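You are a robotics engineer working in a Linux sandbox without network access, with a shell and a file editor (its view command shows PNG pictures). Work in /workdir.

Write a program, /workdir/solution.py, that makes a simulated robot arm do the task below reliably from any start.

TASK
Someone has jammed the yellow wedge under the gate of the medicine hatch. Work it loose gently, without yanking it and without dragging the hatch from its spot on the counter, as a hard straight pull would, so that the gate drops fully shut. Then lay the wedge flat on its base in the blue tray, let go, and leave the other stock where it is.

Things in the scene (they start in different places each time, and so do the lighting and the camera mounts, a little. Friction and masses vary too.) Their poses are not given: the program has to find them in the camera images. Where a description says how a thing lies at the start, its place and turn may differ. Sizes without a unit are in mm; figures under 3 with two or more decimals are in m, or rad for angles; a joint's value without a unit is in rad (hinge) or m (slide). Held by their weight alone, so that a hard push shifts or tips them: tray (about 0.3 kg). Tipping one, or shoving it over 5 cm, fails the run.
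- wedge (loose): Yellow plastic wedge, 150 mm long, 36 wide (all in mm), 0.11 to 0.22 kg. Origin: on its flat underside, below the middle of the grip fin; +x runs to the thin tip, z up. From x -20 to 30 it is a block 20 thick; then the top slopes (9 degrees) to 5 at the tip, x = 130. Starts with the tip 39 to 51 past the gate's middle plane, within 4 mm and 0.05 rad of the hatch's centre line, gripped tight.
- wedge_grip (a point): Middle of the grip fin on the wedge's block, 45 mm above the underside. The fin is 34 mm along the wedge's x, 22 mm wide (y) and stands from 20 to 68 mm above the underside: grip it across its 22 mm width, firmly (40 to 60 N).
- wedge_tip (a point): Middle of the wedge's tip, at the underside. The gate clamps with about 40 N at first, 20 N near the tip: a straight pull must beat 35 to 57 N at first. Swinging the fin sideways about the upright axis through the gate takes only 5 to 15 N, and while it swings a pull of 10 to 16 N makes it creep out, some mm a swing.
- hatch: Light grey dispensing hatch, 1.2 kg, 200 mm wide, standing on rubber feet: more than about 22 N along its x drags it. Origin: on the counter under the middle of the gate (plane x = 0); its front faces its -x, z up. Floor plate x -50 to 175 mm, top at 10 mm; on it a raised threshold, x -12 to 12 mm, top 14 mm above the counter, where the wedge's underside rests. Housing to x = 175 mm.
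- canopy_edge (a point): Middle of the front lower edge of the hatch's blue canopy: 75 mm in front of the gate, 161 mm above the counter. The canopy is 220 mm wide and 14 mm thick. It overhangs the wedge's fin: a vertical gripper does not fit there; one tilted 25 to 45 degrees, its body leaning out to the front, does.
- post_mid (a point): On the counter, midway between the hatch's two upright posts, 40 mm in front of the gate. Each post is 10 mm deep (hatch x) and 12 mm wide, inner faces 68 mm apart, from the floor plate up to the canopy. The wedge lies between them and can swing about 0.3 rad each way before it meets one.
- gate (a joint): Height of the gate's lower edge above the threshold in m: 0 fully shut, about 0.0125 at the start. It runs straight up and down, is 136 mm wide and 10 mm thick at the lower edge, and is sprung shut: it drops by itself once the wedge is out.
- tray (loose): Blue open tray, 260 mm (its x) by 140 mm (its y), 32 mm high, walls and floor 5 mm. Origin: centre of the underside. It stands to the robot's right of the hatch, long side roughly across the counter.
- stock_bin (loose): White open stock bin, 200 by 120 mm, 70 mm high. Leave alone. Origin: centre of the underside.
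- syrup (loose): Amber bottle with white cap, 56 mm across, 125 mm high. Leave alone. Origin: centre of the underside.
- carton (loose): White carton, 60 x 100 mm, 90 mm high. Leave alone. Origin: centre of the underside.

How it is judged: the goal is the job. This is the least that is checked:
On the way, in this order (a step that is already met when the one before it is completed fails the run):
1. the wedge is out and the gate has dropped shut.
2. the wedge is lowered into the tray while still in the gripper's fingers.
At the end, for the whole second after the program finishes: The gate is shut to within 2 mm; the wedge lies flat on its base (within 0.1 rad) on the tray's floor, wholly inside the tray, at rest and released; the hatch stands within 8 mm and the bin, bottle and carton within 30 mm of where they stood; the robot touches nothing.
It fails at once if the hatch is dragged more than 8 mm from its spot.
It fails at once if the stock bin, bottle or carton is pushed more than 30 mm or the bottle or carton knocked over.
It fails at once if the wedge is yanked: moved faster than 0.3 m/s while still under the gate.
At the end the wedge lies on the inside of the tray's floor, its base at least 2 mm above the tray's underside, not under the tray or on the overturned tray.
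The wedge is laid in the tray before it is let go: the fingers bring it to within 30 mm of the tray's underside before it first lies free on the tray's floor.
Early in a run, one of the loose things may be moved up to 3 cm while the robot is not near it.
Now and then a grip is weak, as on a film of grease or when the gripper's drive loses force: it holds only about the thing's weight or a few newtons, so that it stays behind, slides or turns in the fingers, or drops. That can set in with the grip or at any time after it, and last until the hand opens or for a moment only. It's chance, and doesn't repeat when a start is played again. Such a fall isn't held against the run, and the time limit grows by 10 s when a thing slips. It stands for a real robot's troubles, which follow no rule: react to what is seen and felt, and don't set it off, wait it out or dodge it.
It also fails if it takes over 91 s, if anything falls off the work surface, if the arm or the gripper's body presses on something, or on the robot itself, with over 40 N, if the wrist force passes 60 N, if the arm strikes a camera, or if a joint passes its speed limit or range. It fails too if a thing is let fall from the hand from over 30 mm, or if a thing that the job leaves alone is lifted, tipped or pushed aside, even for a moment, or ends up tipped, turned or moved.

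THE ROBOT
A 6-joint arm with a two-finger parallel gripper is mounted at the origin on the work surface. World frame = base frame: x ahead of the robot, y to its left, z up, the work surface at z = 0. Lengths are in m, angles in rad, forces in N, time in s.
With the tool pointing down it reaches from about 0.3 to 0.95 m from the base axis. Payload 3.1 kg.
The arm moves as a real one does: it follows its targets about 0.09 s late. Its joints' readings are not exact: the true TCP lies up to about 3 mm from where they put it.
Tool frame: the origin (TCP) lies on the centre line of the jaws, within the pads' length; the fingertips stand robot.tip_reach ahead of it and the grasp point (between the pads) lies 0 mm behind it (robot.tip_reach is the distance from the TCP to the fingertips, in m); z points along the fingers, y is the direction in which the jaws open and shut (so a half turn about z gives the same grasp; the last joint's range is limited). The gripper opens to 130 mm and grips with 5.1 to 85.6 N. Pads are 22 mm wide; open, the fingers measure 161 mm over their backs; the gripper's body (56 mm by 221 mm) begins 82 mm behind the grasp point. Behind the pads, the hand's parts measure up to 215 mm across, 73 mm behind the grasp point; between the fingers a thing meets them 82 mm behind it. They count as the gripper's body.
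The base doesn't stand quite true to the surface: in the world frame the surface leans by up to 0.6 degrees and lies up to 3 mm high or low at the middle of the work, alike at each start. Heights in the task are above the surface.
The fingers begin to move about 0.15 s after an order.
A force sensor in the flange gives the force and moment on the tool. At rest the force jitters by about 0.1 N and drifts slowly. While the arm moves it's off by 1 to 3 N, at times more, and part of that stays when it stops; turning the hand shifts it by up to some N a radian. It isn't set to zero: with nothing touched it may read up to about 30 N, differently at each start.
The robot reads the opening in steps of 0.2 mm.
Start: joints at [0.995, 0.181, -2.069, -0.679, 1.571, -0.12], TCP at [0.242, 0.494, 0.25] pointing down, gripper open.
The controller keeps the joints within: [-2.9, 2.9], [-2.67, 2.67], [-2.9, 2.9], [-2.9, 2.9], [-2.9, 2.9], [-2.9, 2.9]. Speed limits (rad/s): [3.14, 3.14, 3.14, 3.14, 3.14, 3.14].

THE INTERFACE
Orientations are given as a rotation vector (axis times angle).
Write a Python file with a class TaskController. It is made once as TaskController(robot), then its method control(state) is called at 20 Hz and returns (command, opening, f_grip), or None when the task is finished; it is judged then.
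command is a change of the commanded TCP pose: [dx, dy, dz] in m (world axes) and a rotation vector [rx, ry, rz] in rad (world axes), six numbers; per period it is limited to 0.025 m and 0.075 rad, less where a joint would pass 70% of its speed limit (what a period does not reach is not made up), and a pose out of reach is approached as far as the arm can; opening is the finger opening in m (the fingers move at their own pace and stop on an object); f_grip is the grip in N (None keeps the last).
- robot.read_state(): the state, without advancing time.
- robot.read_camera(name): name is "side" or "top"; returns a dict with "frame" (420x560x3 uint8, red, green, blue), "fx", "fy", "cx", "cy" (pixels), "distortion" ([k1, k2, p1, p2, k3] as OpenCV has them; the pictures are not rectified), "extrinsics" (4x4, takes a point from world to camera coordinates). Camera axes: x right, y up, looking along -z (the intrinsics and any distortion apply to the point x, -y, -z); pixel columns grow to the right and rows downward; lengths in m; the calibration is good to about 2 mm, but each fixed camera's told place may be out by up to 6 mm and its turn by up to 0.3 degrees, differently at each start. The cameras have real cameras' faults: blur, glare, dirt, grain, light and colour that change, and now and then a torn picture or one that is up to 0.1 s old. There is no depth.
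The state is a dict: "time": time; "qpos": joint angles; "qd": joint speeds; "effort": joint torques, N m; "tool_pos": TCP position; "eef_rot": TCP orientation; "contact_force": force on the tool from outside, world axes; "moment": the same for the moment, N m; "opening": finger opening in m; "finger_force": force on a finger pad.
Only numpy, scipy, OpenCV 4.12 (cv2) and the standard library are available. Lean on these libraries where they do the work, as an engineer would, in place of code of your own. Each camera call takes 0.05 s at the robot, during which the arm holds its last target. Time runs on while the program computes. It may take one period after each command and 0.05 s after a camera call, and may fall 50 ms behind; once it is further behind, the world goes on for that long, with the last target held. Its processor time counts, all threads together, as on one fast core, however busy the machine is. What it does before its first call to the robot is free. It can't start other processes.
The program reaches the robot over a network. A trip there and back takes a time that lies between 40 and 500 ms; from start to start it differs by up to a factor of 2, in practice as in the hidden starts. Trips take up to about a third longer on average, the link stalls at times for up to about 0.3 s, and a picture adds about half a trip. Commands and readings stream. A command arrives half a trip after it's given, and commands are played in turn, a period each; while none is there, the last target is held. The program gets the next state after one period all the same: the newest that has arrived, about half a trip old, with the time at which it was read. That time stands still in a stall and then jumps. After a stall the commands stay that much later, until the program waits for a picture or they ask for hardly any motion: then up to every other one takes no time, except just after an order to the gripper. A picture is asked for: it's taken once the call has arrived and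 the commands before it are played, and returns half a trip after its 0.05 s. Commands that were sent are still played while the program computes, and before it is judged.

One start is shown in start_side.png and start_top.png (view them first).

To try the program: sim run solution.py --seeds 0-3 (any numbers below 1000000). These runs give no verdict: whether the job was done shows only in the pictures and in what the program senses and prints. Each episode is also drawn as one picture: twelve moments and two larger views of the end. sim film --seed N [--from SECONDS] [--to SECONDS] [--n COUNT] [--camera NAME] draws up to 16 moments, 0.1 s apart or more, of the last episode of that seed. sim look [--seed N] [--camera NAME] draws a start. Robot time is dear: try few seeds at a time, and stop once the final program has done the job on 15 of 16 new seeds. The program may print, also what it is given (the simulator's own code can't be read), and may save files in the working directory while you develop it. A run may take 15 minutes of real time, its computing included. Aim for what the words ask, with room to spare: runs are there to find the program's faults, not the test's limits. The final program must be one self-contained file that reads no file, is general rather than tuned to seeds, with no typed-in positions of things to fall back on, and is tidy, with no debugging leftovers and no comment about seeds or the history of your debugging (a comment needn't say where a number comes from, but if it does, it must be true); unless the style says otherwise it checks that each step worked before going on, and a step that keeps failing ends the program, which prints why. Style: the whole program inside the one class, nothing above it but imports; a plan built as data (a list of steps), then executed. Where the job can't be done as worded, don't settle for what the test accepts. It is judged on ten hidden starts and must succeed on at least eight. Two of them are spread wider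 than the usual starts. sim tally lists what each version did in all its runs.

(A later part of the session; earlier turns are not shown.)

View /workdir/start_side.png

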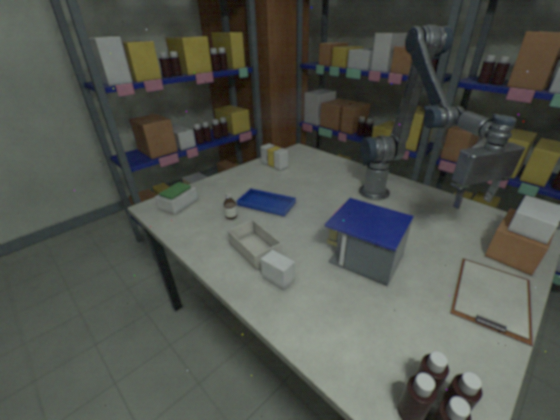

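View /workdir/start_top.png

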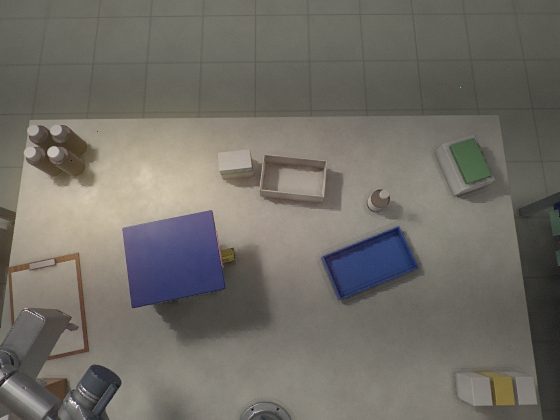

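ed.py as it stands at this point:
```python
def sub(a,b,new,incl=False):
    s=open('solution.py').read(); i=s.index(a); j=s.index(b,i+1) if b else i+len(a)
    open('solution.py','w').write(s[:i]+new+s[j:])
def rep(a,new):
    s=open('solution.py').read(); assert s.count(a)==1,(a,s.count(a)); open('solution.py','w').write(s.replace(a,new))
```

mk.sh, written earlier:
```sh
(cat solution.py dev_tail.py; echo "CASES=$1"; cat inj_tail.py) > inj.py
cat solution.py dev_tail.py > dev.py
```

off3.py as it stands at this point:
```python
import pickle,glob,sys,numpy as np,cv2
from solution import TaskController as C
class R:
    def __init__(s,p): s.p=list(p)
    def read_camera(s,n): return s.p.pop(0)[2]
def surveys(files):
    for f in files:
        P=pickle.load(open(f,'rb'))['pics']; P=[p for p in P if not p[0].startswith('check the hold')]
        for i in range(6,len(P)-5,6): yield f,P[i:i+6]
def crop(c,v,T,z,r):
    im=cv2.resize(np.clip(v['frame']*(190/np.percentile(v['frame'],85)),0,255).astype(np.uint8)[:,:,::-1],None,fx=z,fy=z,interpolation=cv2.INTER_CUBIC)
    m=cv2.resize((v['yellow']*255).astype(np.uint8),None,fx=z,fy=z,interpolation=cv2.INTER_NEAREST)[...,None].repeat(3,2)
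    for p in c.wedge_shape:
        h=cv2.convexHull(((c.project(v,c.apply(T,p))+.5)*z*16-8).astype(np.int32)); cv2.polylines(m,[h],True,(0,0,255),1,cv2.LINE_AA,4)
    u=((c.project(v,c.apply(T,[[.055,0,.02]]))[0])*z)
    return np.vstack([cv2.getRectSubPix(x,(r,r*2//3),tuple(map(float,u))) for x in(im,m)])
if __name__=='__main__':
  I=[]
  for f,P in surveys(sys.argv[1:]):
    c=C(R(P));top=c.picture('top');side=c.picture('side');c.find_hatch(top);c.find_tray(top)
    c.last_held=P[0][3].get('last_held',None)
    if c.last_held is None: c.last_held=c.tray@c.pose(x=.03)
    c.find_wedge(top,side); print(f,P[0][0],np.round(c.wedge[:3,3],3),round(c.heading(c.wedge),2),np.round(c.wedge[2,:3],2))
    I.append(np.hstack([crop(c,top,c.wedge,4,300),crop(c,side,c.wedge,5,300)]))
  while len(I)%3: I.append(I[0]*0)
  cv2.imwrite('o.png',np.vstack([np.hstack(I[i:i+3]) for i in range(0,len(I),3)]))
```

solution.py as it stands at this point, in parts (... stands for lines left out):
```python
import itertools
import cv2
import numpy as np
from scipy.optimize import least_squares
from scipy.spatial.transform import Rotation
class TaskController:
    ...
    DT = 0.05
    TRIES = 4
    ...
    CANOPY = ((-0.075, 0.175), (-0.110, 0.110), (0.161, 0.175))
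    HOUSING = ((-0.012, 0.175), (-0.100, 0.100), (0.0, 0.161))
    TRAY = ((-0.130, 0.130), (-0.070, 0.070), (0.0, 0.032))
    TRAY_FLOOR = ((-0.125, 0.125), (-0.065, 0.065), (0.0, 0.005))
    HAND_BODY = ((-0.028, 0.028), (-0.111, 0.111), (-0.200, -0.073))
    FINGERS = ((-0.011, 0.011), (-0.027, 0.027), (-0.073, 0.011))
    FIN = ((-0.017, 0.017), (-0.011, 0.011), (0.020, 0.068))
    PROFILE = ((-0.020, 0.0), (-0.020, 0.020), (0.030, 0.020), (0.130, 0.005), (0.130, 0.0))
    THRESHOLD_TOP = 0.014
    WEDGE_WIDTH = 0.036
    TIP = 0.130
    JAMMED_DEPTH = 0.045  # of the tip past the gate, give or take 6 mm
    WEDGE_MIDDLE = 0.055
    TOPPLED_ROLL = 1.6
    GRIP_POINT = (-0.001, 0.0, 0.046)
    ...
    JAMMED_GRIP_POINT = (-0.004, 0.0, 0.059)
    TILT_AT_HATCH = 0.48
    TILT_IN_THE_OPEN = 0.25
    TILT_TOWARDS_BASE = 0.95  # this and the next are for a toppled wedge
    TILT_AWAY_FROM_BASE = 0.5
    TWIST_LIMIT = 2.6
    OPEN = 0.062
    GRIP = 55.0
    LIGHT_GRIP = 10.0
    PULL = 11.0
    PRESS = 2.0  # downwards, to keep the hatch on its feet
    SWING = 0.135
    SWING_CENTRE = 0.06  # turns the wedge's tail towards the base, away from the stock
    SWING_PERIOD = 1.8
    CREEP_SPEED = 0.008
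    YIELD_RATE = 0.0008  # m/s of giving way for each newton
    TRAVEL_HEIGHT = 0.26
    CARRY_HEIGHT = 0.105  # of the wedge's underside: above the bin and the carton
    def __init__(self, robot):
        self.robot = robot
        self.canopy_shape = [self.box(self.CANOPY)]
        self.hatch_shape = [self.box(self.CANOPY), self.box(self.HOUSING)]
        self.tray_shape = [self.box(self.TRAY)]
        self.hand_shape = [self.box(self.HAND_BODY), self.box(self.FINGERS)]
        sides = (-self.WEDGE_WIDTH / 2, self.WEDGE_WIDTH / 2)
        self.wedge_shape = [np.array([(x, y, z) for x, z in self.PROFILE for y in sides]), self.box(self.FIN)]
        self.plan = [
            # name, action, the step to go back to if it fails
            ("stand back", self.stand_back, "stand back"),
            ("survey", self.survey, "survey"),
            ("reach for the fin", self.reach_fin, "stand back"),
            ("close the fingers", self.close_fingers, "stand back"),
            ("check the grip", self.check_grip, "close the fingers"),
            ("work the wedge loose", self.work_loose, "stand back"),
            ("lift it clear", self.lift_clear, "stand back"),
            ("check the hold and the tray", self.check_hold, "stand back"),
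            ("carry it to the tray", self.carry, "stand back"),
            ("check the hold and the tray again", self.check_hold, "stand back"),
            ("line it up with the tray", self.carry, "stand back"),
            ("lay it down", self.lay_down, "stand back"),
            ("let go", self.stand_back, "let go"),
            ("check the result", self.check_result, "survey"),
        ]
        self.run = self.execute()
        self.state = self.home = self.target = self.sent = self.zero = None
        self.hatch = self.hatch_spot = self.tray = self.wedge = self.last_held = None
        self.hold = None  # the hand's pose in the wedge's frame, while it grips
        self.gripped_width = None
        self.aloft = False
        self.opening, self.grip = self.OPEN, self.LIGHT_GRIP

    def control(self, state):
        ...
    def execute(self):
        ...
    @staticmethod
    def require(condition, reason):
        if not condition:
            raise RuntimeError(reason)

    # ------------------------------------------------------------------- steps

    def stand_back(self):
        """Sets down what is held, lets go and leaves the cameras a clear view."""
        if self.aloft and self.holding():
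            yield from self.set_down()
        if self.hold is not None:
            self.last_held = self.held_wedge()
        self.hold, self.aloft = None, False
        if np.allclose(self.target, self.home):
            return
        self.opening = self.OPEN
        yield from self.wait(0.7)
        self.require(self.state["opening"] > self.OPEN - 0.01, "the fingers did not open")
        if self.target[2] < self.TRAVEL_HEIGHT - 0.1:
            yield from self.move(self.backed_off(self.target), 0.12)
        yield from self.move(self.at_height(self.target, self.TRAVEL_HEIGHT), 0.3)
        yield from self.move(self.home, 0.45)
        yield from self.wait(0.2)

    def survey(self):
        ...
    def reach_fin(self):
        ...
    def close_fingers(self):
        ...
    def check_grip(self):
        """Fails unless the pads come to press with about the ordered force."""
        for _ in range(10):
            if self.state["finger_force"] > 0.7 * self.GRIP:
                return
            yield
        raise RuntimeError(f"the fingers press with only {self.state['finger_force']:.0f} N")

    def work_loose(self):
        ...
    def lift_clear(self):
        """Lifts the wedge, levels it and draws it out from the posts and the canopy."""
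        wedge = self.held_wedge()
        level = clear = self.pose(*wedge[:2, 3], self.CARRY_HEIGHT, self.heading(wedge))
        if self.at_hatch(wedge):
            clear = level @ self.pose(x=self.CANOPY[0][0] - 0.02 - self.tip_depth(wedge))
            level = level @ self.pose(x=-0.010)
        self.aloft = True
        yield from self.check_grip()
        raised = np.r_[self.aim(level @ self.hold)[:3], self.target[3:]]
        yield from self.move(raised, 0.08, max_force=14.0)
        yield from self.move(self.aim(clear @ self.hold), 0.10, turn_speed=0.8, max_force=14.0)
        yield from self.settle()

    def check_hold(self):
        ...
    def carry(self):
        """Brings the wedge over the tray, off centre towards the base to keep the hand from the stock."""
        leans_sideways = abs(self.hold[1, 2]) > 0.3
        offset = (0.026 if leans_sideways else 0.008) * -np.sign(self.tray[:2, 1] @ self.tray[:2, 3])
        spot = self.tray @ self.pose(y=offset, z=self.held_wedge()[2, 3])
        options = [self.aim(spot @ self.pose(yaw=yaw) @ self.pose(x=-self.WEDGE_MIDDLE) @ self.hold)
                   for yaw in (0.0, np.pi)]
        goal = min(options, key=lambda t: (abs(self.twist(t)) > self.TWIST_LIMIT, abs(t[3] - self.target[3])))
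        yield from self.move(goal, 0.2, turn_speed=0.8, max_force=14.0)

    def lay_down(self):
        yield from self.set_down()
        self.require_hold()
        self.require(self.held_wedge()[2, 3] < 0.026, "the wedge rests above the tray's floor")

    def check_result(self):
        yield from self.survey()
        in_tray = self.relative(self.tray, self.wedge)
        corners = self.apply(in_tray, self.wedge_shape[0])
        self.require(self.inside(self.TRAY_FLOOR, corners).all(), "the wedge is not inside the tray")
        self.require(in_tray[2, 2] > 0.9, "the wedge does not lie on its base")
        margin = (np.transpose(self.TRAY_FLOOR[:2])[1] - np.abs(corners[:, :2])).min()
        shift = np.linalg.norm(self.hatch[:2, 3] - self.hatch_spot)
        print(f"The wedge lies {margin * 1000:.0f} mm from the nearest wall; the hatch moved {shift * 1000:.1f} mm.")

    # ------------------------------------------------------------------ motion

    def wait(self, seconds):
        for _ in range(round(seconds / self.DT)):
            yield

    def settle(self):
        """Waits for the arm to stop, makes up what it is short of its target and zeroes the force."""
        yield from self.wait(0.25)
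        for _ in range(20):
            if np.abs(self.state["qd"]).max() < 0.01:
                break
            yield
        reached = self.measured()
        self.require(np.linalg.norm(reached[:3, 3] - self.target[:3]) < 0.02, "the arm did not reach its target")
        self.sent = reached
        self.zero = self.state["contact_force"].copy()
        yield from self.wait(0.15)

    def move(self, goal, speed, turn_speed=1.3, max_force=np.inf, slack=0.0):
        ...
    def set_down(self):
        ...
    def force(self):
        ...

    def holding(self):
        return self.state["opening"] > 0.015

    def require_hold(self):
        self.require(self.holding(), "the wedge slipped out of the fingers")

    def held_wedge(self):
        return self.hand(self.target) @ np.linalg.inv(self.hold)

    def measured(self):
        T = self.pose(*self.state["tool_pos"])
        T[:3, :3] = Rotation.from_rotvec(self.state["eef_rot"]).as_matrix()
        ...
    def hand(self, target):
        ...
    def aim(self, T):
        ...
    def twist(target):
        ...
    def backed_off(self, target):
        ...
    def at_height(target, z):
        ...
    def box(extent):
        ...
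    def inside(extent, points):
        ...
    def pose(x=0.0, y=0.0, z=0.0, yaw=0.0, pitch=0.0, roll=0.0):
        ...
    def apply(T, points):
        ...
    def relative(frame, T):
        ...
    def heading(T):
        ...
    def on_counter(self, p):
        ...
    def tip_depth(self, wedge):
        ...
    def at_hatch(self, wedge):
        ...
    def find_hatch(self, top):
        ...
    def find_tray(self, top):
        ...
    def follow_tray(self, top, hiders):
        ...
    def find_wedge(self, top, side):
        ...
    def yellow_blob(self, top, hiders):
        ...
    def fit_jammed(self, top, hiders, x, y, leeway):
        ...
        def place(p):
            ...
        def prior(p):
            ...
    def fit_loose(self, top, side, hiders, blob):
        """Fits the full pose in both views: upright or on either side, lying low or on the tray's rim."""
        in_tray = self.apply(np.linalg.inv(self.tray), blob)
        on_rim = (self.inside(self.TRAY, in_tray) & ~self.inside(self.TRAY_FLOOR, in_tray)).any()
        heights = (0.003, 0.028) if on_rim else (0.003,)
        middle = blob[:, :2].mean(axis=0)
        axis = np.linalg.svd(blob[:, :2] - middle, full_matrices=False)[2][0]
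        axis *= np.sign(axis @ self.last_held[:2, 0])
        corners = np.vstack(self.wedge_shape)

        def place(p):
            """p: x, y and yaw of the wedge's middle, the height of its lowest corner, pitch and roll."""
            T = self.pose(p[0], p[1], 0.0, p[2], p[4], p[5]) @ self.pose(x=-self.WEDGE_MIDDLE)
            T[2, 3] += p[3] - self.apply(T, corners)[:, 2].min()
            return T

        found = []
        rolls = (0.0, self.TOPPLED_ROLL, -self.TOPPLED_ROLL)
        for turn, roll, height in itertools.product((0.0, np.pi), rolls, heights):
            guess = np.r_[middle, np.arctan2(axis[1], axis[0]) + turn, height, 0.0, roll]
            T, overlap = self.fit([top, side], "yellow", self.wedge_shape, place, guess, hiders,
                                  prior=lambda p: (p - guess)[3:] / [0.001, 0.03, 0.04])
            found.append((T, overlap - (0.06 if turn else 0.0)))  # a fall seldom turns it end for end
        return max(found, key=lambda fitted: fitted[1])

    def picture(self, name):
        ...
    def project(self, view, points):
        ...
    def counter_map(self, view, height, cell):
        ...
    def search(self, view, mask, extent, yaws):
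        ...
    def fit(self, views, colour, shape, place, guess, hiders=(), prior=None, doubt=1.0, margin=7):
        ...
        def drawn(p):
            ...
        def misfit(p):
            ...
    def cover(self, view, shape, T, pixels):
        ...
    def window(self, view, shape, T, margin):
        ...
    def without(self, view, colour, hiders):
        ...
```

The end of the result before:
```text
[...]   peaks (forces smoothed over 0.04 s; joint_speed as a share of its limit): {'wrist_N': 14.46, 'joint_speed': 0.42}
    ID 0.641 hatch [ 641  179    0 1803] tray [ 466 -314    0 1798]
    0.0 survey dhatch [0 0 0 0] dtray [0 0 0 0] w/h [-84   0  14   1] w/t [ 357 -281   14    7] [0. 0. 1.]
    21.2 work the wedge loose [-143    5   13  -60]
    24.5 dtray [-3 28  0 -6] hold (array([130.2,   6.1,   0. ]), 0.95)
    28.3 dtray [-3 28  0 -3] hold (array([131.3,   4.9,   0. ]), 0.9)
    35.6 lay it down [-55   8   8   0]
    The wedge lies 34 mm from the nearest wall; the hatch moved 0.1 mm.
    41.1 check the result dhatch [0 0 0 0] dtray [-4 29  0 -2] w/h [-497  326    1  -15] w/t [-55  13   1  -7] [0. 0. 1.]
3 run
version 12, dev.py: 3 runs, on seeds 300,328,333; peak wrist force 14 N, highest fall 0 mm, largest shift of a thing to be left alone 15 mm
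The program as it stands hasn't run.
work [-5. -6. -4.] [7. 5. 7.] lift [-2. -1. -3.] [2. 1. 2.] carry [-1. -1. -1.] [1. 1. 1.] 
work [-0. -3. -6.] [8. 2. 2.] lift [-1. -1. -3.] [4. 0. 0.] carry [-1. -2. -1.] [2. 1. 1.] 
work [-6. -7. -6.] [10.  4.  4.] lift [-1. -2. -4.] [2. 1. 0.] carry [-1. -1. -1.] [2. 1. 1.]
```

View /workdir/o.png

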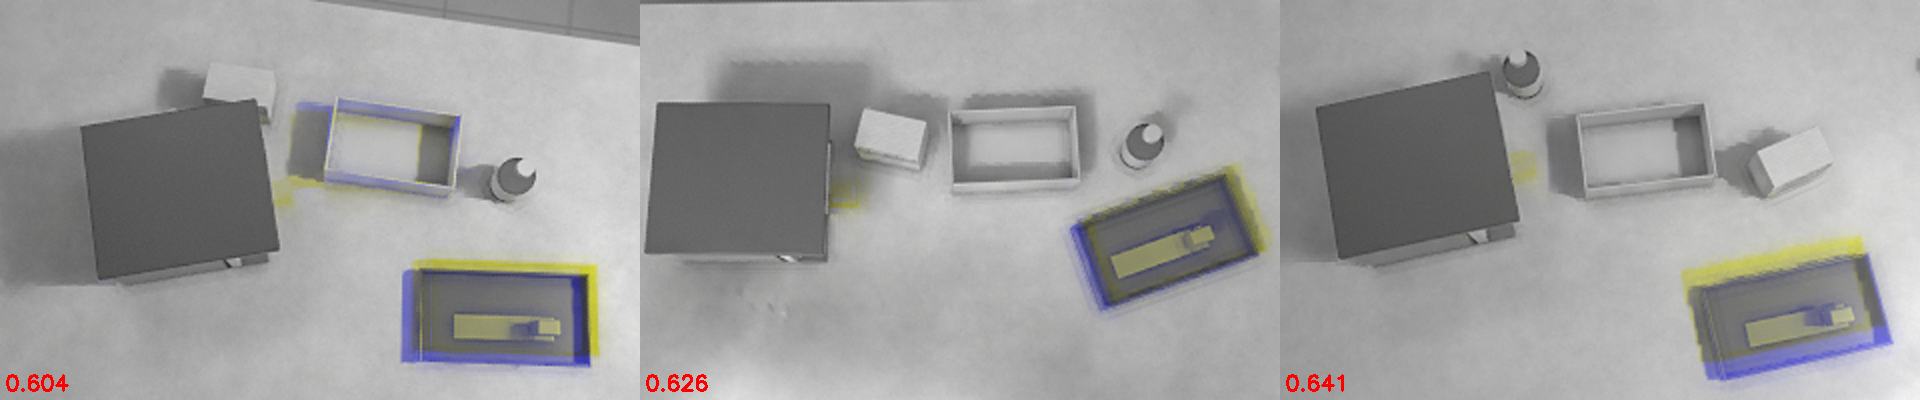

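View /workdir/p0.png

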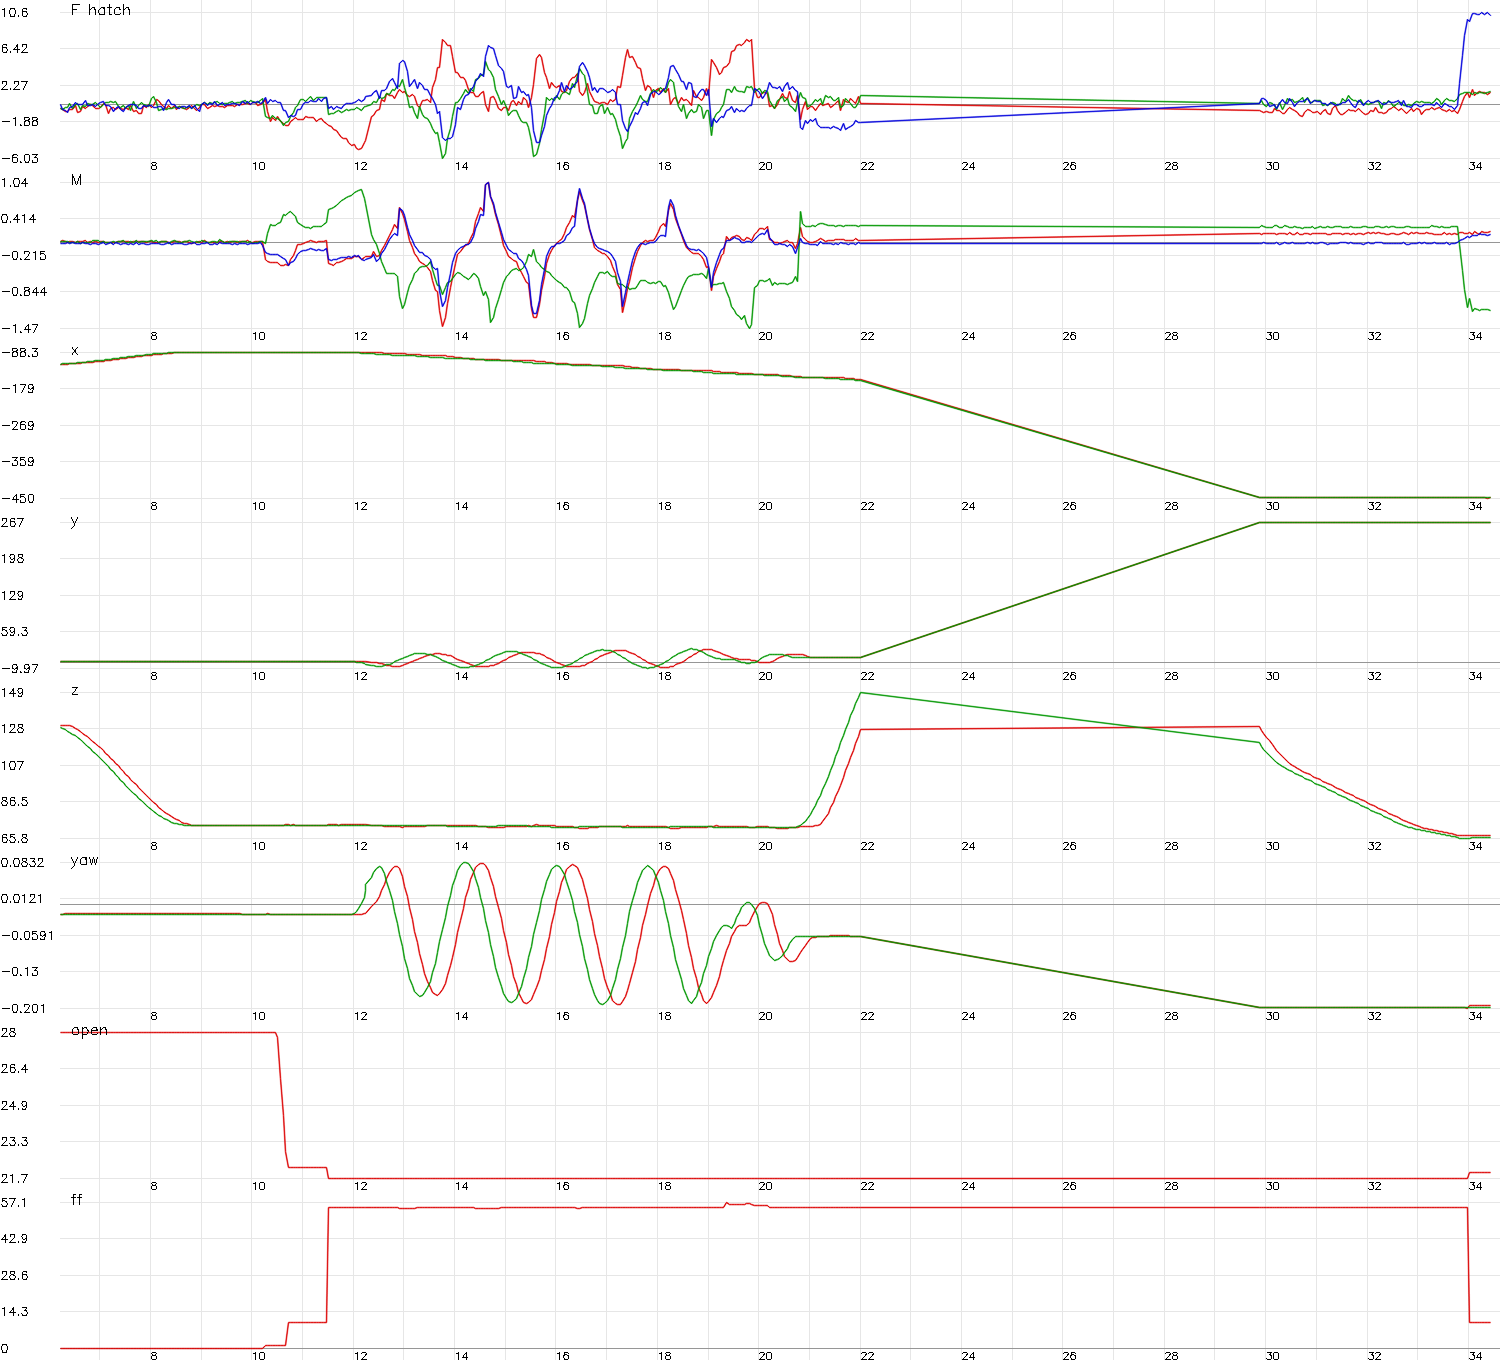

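```bash
cd /workdir; python3 plot.py data/r_0.626.pkl
```

View /workdir/p0.png

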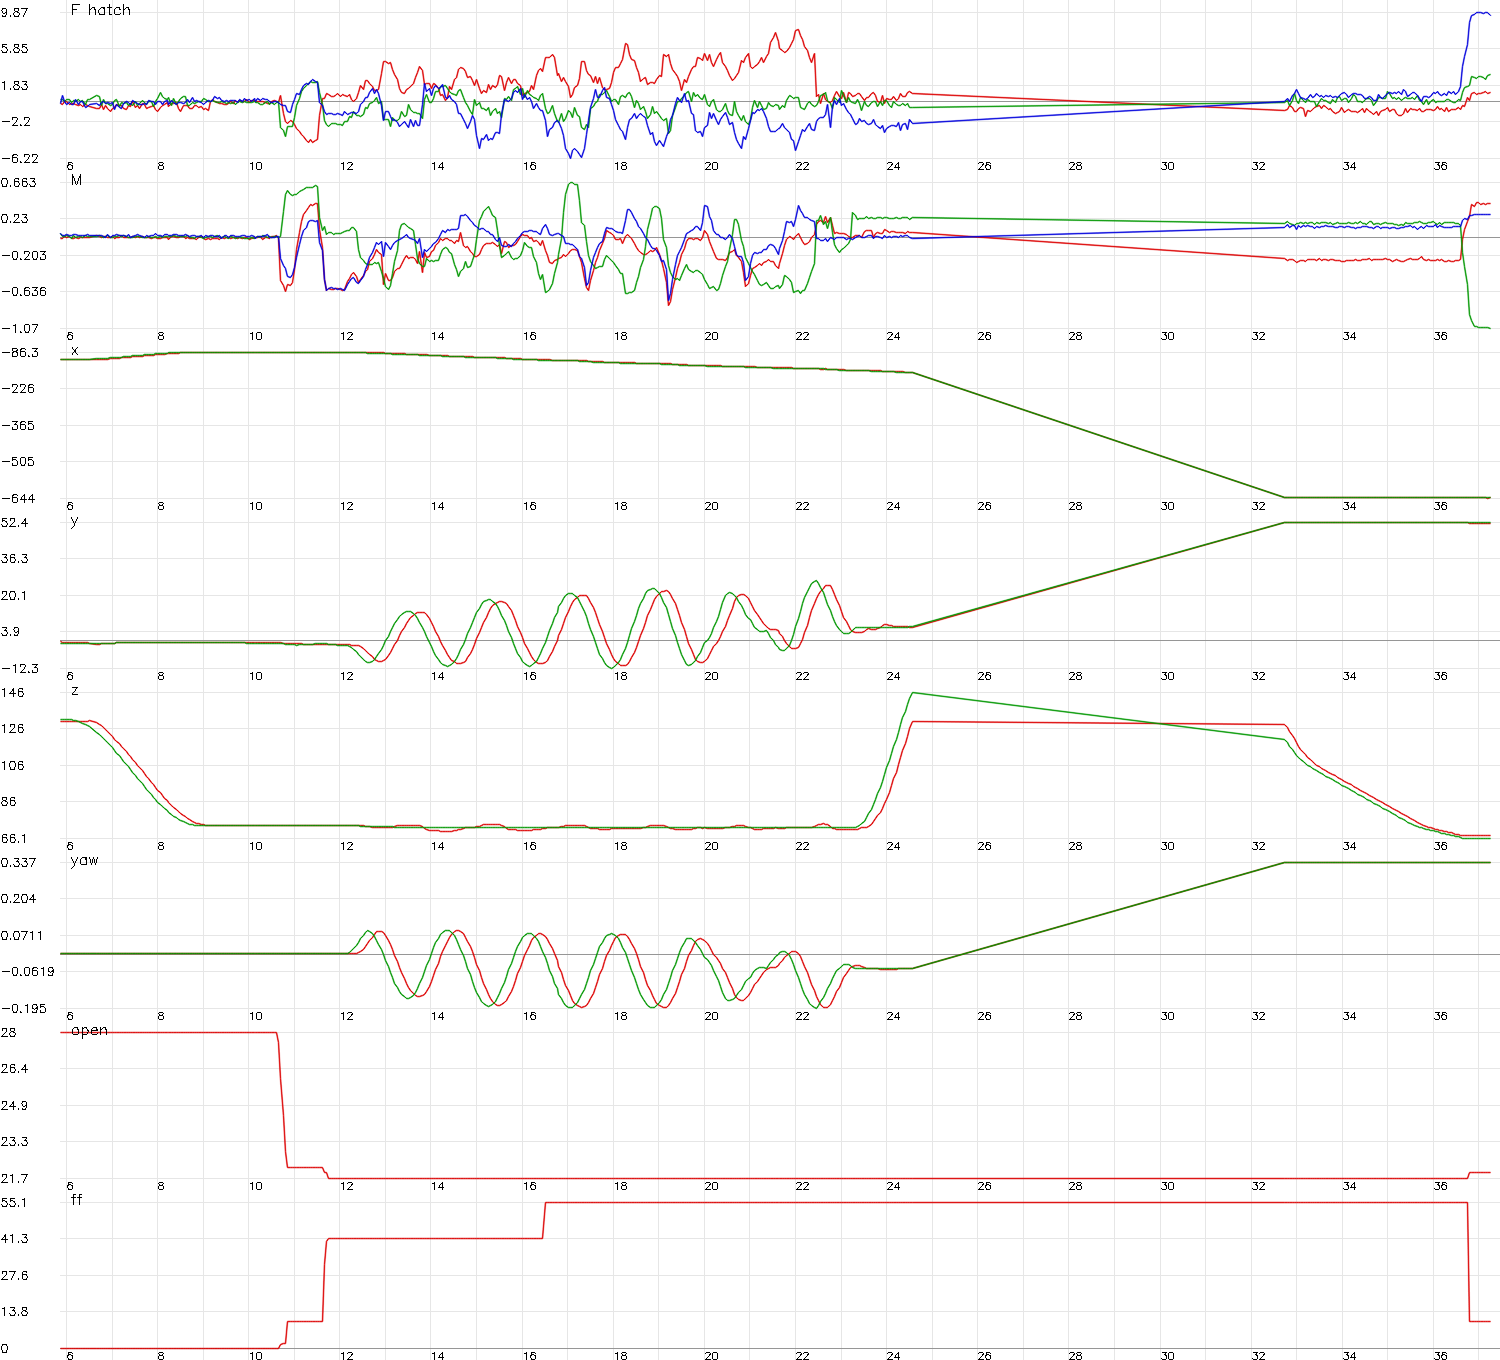

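```bash
cd /workdir; sed -i 's/> 0.7 \* self.GRIP/> 0.85 * self.GRIP/' solution.py; rm data/r_*; sh mk.sh "{449:('lift it clear',40,'drop'),502:('carry it to the tray',12,'drop'),510:('carry it to the tray',24,'drop'),463:('lay it down',12,'drop')}"; sim run inj.py --seeds 6,7,9,10 | grep -v 'drawn\|printed\|close the\|work the'; sim tally | tail -2; python3 off3.py data/r_*
```

View /workdir/o.png

```text
seed 6: stopped at 91.01 s: out of time (91.01 s, 4.25 s of it while the program computed)
  peaks (forces smoothed over 0.04 s; joint_speed as a share of its limit): {'wrist_N': 18.37, 'joint_speed': 0.34}
    ID 0.449 hatch [ 449   88    0 1629] tray [ 421 -319    0 1310]
    0.0 survey dhatch [0 0 0 0] dtray [0 0 0 0] w/h [-84   0  14   0] w/t [320  52  14 319] [0. 0. 1.]
    INJECT lift it clear 40 drop
    26.1 s: 'check the hold and the tray' failed: the fingers press with only 0 N
    30.7 survey dhatch [0 0 0 0] dtray [  4 -24   0   0] w/h [-185  -42   21  -75] w/t [234   4  21 244] [-0.02  0.99 -0.12]
    45.9 s: 'lift it clear' failed: the hand met something
    56.1 survey dhatch [0 0 0 0] dtray [  4 -24   0   0] w/h [-192    9   21 -147] w/t [212  50  21 172] [-0.    0.99 -0.11]
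    71.2 s: 'lift it clear' failed: the hand met something
    81.6 survey dhatch [0 0 0 0] dtray [  4 -24   0   0] w/h [-194   62   22 -209] w/t [193  99  22 110] [ 0.    0.99 -0.12]
seed 7: stopped at 91.01 s: out of time (91.01 s, 2.83 s of it while the program computed)
  peaks (forces smoothed over 0.04 s; joint_speed as a share of its limit): {'wrist_N': 13.12, 'joint_speed': 0.42}
    ID 0.502 hatch [ 502  124    0 1540] tray [ 392 -253    0 1469]
    0.0 survey dhatch [0 0 0 0] dtray [0 0 0 0] w/h [-82  -3  14  29] w/t [305 -79  14 101] [0. 0. 1.]
    25.4 dtray [-9 14  0 13] hold (array([130.9,  -1.8,   0. ]), 0.96)
    INJECT carry it to the tray 12 drop
    27.4 s: 'carry it to the tray' failed: the wedge slipped out of the fingers
    32.1 survey dhatch [0 0 0 0] dtray [-9 13  0  8] w/h [-316   85   30 -527] w/t [  74  -22   30 -463] [0.09 0.04 1.  ]
    48.5 dtray [-9 13  0  4] hold (array([129. ,  -4.4,   0. ]), 0.95)
    50.2 dtray [-8 13  0  8] hold (array([128.2,  -1.7,   0. ]), 0.91)
    55.2 s: 'lay it down' failed: the wedge rests above the tray's floor
    60.8 survey dhatch [0 0 0 0] dtray [-8 13  0  8] w/h [-441  127    7  -74] w/t [-53  12   7 -11] [-0.03 -0.03  1.  ]
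    76.4 dtray [-8 13  0  7] hold (array([128.6,  -0.6,   0. ]), 0.9)
    77.4 dtray [-8 13  0  8] hold (array([128.7,  -0.6,   0. ]), 0.9)
    84.5 lay it down [-55   8   9   0]
seed 9: ran (63.65 s, 2.75 s of it while the program computed)
  peaks (forces smoothed over 0.04 s; joint_speed as a share of its limit): {'wrist_N': 8.3, 'joint_speed': 0.35}
    ID 0.510 hatch [ 510  129    0 1865] tray [ 542 -349    0 1302]
    0.0 survey dhatch [0 0 0 0] dtray [0 0 0 0] w/h [-83   2  14 -13] w/t [381 115  14 550] [0. 0. 1.]
    25.1 dtray [ 12 -16   0   3] hold (array([133.4,  -3.2,   0. ]), 0.57)
    INJECT carry it to the tray 24 drop
    27.7 s: 'carry it to the tray' failed: the wedge slipped out of the fingers
    32.5 survey dhatch [0 0 0 0] dtray [ 12 -16   0   4] w/h [-434   89   27 -242] w/t [ 26  16  27 316] [ 0.03 -0.02  1.  ]
    48.1 dtray [ 12 -16   0  -1] hold (array([128.7,  -1.9,  -0. ]), 0.9)
    49.4 dtray [ 12 -16   0  -1] hold (array([127.9,  -1.4,  -0. ]), 0.9)
    54.5 lay it down [-55   8  25   0]
    The wedge lies 44 mm from the nearest wall; the hatch moved 0.0 mm.
    60.4 check the result dhatch [0 0 0 0] dtray [ 12 -16   0   2] w/h [-508  118    6 -563] w/t [-53   2   6  -3] [-0.01 -0.05  1.  ]
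    60.4 s: done, the wedge lies in the tray.
seed 10: ran (66.45 s, 2.43 s of it while the program computed)
  peaks (forces smoothed over 0.04 s; joint_speed as a share of its limit): {'wrist_N': 8.12, 'joint_speed': 0.37}
    ID 0.463 hatch [ 463   30    0 1485] tray [ 540 -297    0 1672]
    0.0 survey dhatch [0 0 0 0] dtray [0 0 0 0] w/h [-88   0  14  -2] w/t [ 247   61   14 -188] [0. 0. 1.]
    24.0 dtray [-20  -5   0 -10] hold (array([128.7,   0.5,   0. ]), 0.95)
    26.3 dtray [-20  -5   0   0] hold (array([127.2,   2.7,   0. ]), 0.92)
    INJECT lay it down 12 drop
    28.7 s: 'lay it down' failed: the wedge slipped out of the fingers
    34.0 survey dhatch [0 0 0 0] dtray [-21  -4   0  -2] w/h [-386 -159   10  481] w/t [-55 -36  10 297] [-0.04 -0.04  1.  ]
    49.5 dtray [-21  -4   0  -6] hold (array([127.2,  -0.3,   0. ]), 0.93)
    50.8 dtray [-20  -5   0   0] hold (array([126.6,  -0.4,  -0. ]), 0.92)
    57.4 lay it down [-55   8  10   0]
    The wedge lies 36 mm from the nearest wall; the hatch moved 0.0 mm.
    63.1 check the result dhatch [0 0 0 0] dtray [-21  -4   0   0] w/h [-396 -114   13  186] w/t [-57  10  13   0] [-0.06 -0.06  1.  ]
    63.1 s: done, the wedge lies in the tray.
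4 run
version 13, inj.py: 4 runs, on seeds 6-7,9-10; peak wrist force 18 N, highest fall 62 mm, largest shift of a thing to be left alone 0 mm
The program as it stands hasn't run.
data/r_0.449.pkl survey [ 0.501 -0.095  0.021] 1.55 [-0.02  0.99 -0.12]
data/r_0.449.pkl survey [ 0.451 -0.104  0.021] 1.48 [-0.    0.99 -0.11]
data/r_0.449.pkl survey [ 0.399 -0.11   0.022] 1.42 [ 0.    0.99 -0.12]
data/r_0.463.pkl survey [ 0.588 -0.368  0.01 ] 1.97 [-0.04 -0.04  1.  ]
data/r_0.463.pkl check the result [ 0.542 -0.375  0.013] 1.67 [-0.06 -0.06  1.  ]
data/r_0.502.pkl survey [ 0.408 -0.189  0.03 ] 1.01 [0.09 0.04 1.  ]
data/r_0.502.pkl survey [ 0.362 -0.312  0.007] 1.47 [-0.03 -0.03  1.  ]
data/r_0.510.pkl survey [ 0.551 -0.312  0.027] 1.62 [ 0.03 -0.02  1.  ]
data/r_0.510.pkl check the result [ 0.544 -0.392  0.006] 1.3 [-0.01 -0.05  1.  ]
```

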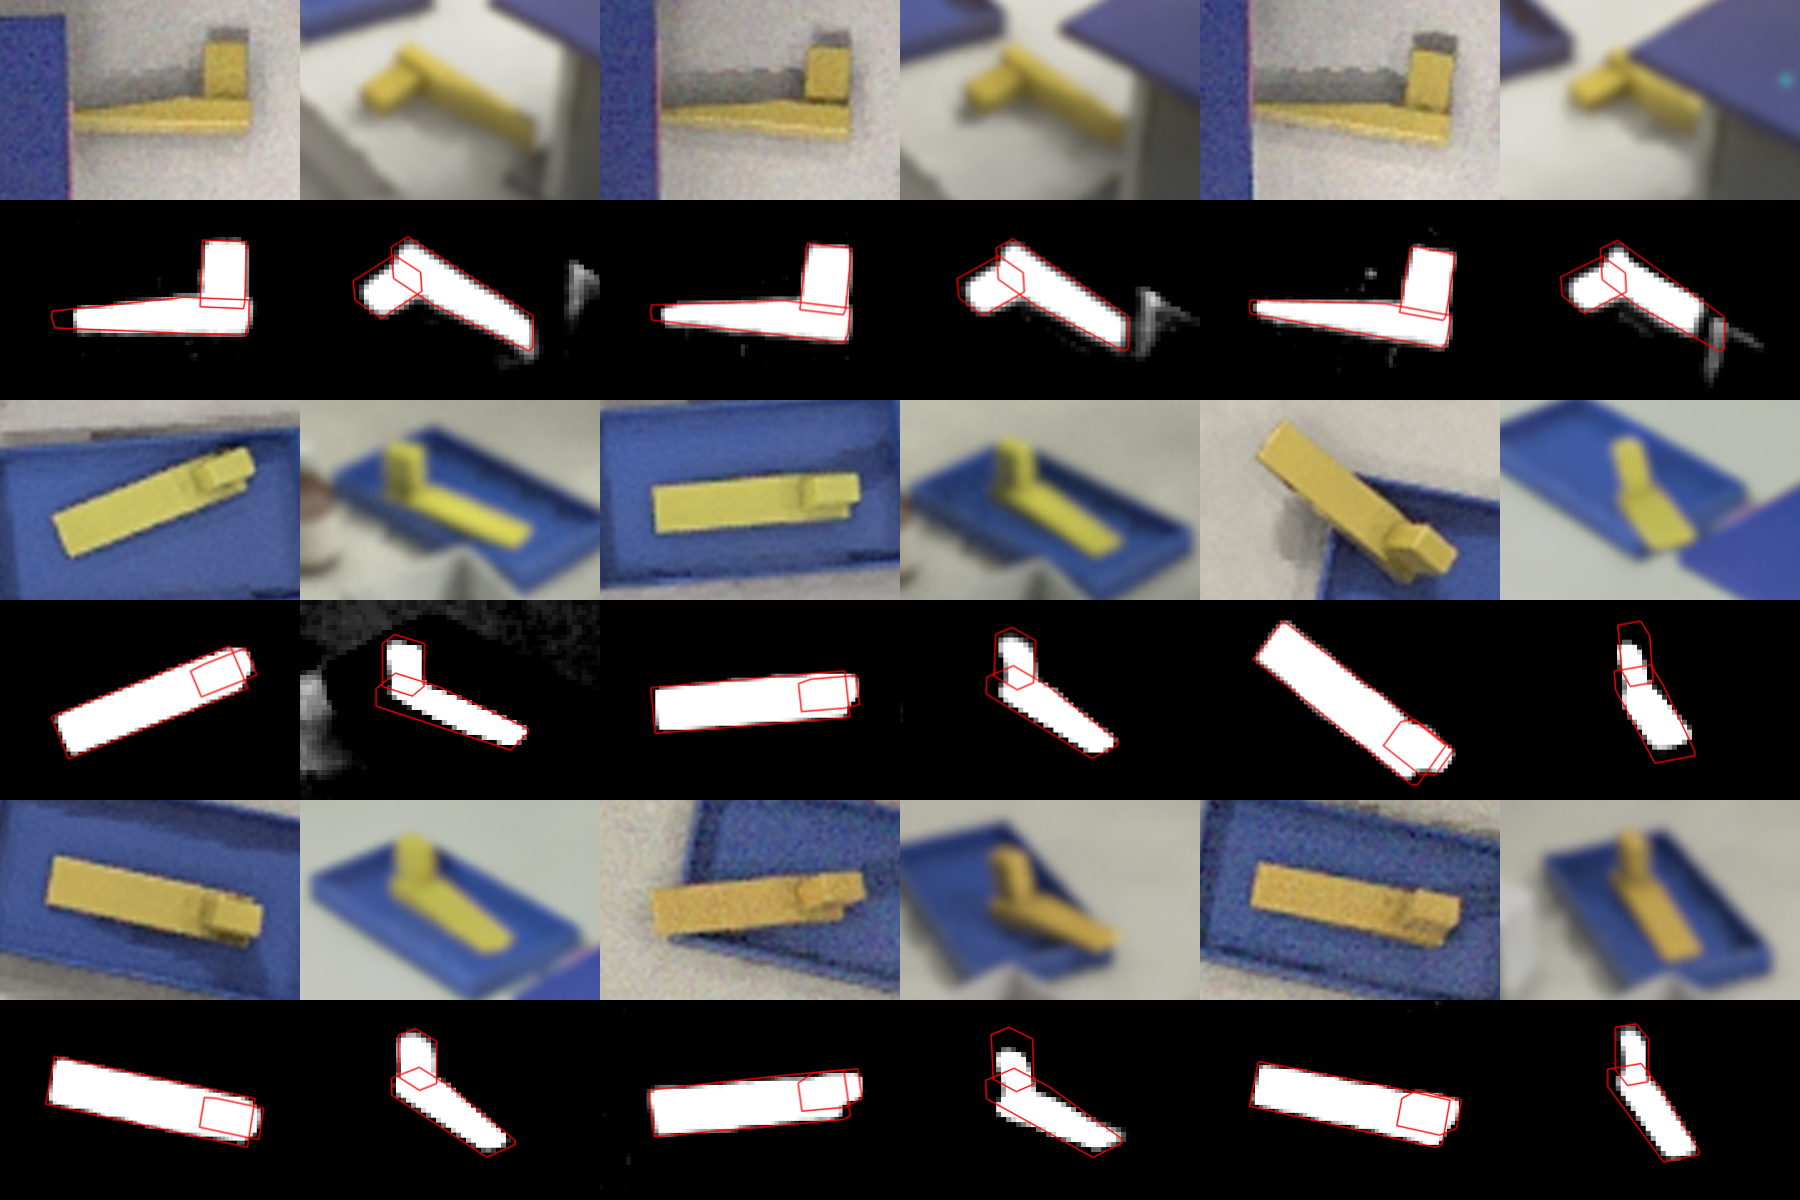

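```bash
cd /workdir; python3 - <<'E'
from ed import *
rep("    TRIES = 4\n","    TRIES = 4\n    LAST_LOOK_BY = 82.0  # s; later than this, a last look would overrun the time limit\n")
rep('("let go", self.stand_back, "let go")','("let go", self.let_go, "let go")')
rep("done, the wedge lies in the tray.","done.")
sub("    def stand_back","    def survey",'''    def let_go(self):
        """Sets down what is held, opens the fingers and draws them clear."""
        if self.aloft and self.holding():
            yield from self.set_down()
        if self.hold is not None:
            self.last_held = self.held_wedge()
        self.hold, self.aloft = None, False
        self.opening = self.OPEN
        yield from self.wait(0.7)
        self.require(self.state["opening"] > self.OPEN - 0.01, "the fingers did not open")
        if self.target[2] < self.TRAVEL_HEIGHT - 0.1:
            yield from self.move(self.backed_off(self.target), 0.12)

    def stand_back(self):
        if not np.allclose(self.target, self.home):
            yield from self.let_go()
            yield from self.clear_view()

''')
rep('''    def settle(self):''','''    def clear_view(self):
        yield from self.move(self.at_height(self.target, self.TRAVEL_HEIGHT), 0.3)
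        yield from self.move(self.home, 0.45)
        yield from self.wait(0.2)

    def settle(self):''')
rep('''        yield from self.survey()
''','''        if self.state["time"] > self.LAST_LOOK_BY:
            print("The wedge was set down over the tray, but there is no time left to look at it.")
            return
        yield from self.clear_view()
        yield from self.survey()
''')
rep('self.held_wedge()[2, 3] < 0.026, "the wedge rests above the tray\'s floor"','self.held_wedge()[2, 3] < 0.04, "the wedge rests above the tray"')
rep('''        """Lifts the wedge, levels it and draws it out from the posts and the canopy."""
        wedge = self.held_wedge()
''','''        """Lifts the wedge, levels it and draws it out from the posts and the canopy."""
        self.aloft = True
        yield from self.check_grip()
        if self.leans_sideways():
            # The hand's body lies along the wedge, and must be out from under the canopy to rise.
            x, y, _ = self.relative(self.hatch, self.hand(self.target))[:3, 3]
            overhang = x + self.HAND_BODY[1][1] + 0.03 - self.CANOPY[0][0]
            if overhang > 0 and abs(y) < 0.2:
                away = np.r_[-overhang * self.hatch[:2, 0], 0.008, 0.0, 0.0]
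                yield from self.move(self.target + away, 0.06, max_force=14.0)
        wedge = self.held_wedge()
''')
rep('''        self.aloft = True
        yield from self.check_grip()
        raised''','''        raised''')
rep('''        leans_sideways = abs(self.hold[1, 2]) > 0.3
''','')
rep("if leans_sideways else","if self.leans_sideways() else")
rep('''    def held_wedge(self):''','''    def leans_sideways(self):
        """Whether the wedge is held by the fin's ends, as after a topple."""
        return abs(self.hold[1, 2]) > 0.3

    def held_wedge(self):''')
rep('''        heights = (0.003, 0.028) if on_rim else (0.003,)
''','''        # Ways to lie, as height, pitch and roll, each with a handicap for how unlikely it is.
        ways = [((0.003, 0.0, roll), 0.0) for roll in (0.0, self.TOPPLED_ROLL, -self.TOPPLED_ROLL)]
        if on_rim:
            ways += [((0.003, 0.22, 0.0), 0.0), ((0.005, -0.22, 0.0), 0.0), ((0.030, 0.0, 0.0), 0.03)]
''')
sub("        rolls = (0.0","        return max(found",'''        for turn, (way, handicap) in itertools.product((0.0, np.pi), ways):
            guess = np.r_[middle, np.arctan2(axis[1], axis[0]) + turn, way]
            T, overlap = self.fit([top, side], "yellow", self.wedge_shape, place, guess, hiders,
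                                  prior=lambda p: (p - guess)[3:] / [0.001, 0.02, 0.04])
            found.append((T, overlap - handicap - (0.06 if turn else 0.0)))  # a fall seldom turns it end for end
''')
E
python3 off3.py data/r_* data/old/r_0.{438,502}.pkl; rm data/r_*;  sh mk.sh "{449:('lift it clear',40,'drop'),502:('carry it to the tray',12,'drop'),482:('lift it clear',22,'drop')}"; sim run inj.py --seeds 6,7,101 | grep -v 'drawn\|printed\|close the\|work the'; sim tally | tail -2
```

```text
data/r_0.449.pkl survey [ 0.501 -0.095  0.021] 1.55 [-0.01  0.99 -0.12]
data/r_0.449.pkl survey [ 0.451 -0.104  0.021] 1.48 [-0.    0.99 -0.12]
data/r_0.449.pkl survey [ 0.399 -0.11   0.022] 1.42 [-0.    0.99 -0.11]
data/r_0.463.pkl survey [ 0.588 -0.368  0.009] 1.97 [-0.03 -0.04  1.  ]
data/r_0.463.pkl check the result [ 0.542 -0.374  0.01 ] 1.67 [-0.04 -0.06  1.  ]
data/r_0.502.pkl survey [ 0.411 -0.185  0.012] 1.02 [0.26 0.06 0.96]
data/r_0.502.pkl survey [ 0.362 -0.312  0.006] 1.47 [-0.02 -0.03  1.  ]
data/r_0.510.pkl survey [ 0.553 -0.306  0.011] 1.64 [ 0.22 -0.05  0.97]
data/r_0.510.pkl check the result [ 0.544 -0.392  0.006] 1.3 [-0.01 -0.05  1.  ]
data/old/r_0.438.pkl survey [ 0.532 -0.47   0.025] 1.07 [ 0.03  1.   -0.06]
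data/old/r_0.438.pkl survey [ 0.532 -0.471  0.025] 1.07 [ 0.03  1.   -0.06]
data/old/r_0.438.pkl survey [ 0.532 -0.471  0.025] 1.07 [ 0.03  1.   -0.06]
data/old/r_0.438.pkl survey [ 0.532 -0.471  0.025] 1.07 [ 0.03  1.   -0.06]
data/old/r_0.502.pkl survey [ 0.443 -0.167  0.032] 1.18 [-0.01  0.01  1.  ]
data/old/r_0.502.pkl check the result [ 0.36  -0.317  0.007] 1.48 [-0.02 -0.02  1.  ]
seed 6: stopped at 91.01 s: out of time (91.01 s, 4.33 s of it while the program computed)
  peaks (forces smoothed over 0.04 s; joint_speed as a share of its limit): {'wrist_N': 8.78, 'joint_speed': 0.64}
    ID 0.449 hatch [ 449   88    0 1629] tray [ 421 -319    0 1310]
    0.0 survey dhatch [0 0 0 0] dtray [0 0 0 0] w/h [-84   0  14   0] w/t [320  52  14 319] [0. 0. 1.]
    INJECT lift it clear 40 drop
    26.0 s: 'check the hold and the tray' failed: the fingers press with only 0 N
    30.5 survey dhatch [0 0 0 0] dtray [  4 -24   0   0] w/h [-184  -42   21  -98] w/t [235   4  21 221] [-0.01  0.99 -0.12]
    49.7 s: 'lift it clear' failed: the arm did not reach its target
    63.7 survey dhatch [0 0 0 0] dtray [  4 -24   0   0] w/h [-256 -115    2  -80] w/t [189 -88   2 239] [-0.   -0.01  1.  ]
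    69.2 s: 'reach for the fin' failed: the arm did not reach its target
    73.6 survey dhatch [0 0 0 0] dtray [  4 -24   0   0] w/h [-256 -115    2  -81] w/t [189 -88   2 238] [-0.   -0.01  1.  ]
    78.9 s: 'reach for the fin' failed: the arm did not reach its target
    83.3 survey dhatch [0 0 0 0] dtray [  4 -24   0   1] w/h [-256 -115    2  -81] w/t [189 -88   2 237] [-0.   -0.01  1.  ]
    88.7 s: 'reach for the fin' failed: the arm did not reach its target
seed 7: ran (66.46 s, 2.37 s of it while the program computed)
  peaks (forces smoothed over 0.04 s; joint_speed as a share of its limit): {'wrist_N': 13.51, 'joint_speed': 0.42}
    ID 0.502 hatch [ 502  124    0 1540] tray [ 392 -253    0 1469]
    0.0 survey dhatch [0 0 0 0] dtray [0 0 0 0] w/h [-82  -3  14  29] w/t [305 -79  14 101] [0. 0. 1.]
    25.4 dtray [-9 14  0 13] hold (array([130.9,  -1.8,   0. ]), 0.96)
    INJECT carry it to the tray 12 drop
    27.4 s: 'carry it to the tray' failed: the wedge slipped out of the fingers
    32.1 survey dhatch [0 0 0 0] dtray [-9 13  0  8] w/h [-312   82   12 -521] w/t [  79  -25   12 -457] [0.26 0.06 0.96]
    49.0 dtray [-9 13  0  6] hold (array([127.8,   0.8,   0. ]), 0.95)
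    50.6 dtray [-8 13  0  7] hold (array([127.8,   3.2,   0. ]), 0.91)
    57.7 lay it down [-55   8   8   0]
    The wedge lies 37 mm from the nearest wall; the hatch moved 0.0 mm.
    59.2 check the result dhatch [0 0 0 0] dtray [-8 13  0  8] w/h [-443  125    7  -61] w/t [-56   9   7   2] [-0.02 -0.03  1.  ]
    63.5 s: done.
seed 101: stopped at 91.01 s: out of time (91.01 s, 3.52 s of it while the program computed)
  peaks (forces smoothed over 0.04 s; joint_speed as a share of its limit): {'wrist_N': 8.26, 'joint_speed': 0.58}
    ID 0.482 hatch [ 482  127    0 1755] tray [ 513 -273    0 1607]
    0.0 survey dhatch [0 0 0 0] dtray [0 0 0 0] w/h [-82   1  14  -7] w/t [320   6  14 141] [0. 0. 1.]
    INJECT lift it clear 22 drop
    23.6 s: 'lift it clear' failed: the wedge slipped out of the fingers
    28.1 survey dhatch [0 0 0 0] dtray [ 3 24  0  0] w/h [-165   -8   24  -32] w/t [237 -39  24 117] [ 0.02  0.99 -0.12]
    41.0 s: 'check the grip' failed: the fingers press with only 7 N
    51.8 s: 'lift it clear' failed: the arm did not reach its target
    65.8 survey dhatch [0 0 0 0] dtray [ 2 24  0  0] w/h [-264  -62    3   60] w/t [ 147 -108    3  208] [-0.  0.  1.]
    71.0 s: 'reach for the fin' failed: the arm did not reach its target
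    75.1 survey dhatch [0 0 0 0] dtray [ 3 24  0  0] w/h [-264  -63    3   63] w/t [ 147 -109    3  211] [-0.  0.  1.]
    79.7 s: 'reach for the fin' failed: the arm did not reach its target
    83.8 survey dhatch [0 0 0 0] dtray [ 3 24  0  0] w/h [-264  -62    3   61] w/t [ 147 -108    3  209] [-0.  0.  1.]
    88.3 s: 'reach for the fin' failed: the arm did not reach its target
3 run
version 14, inj.py: 3 runs, on seeds 6-7,101; peak wrist force 14 N, highest fall 62 mm, largest shift of a thing to be left alone 0 mm
The program as it stands hasn't run.
```

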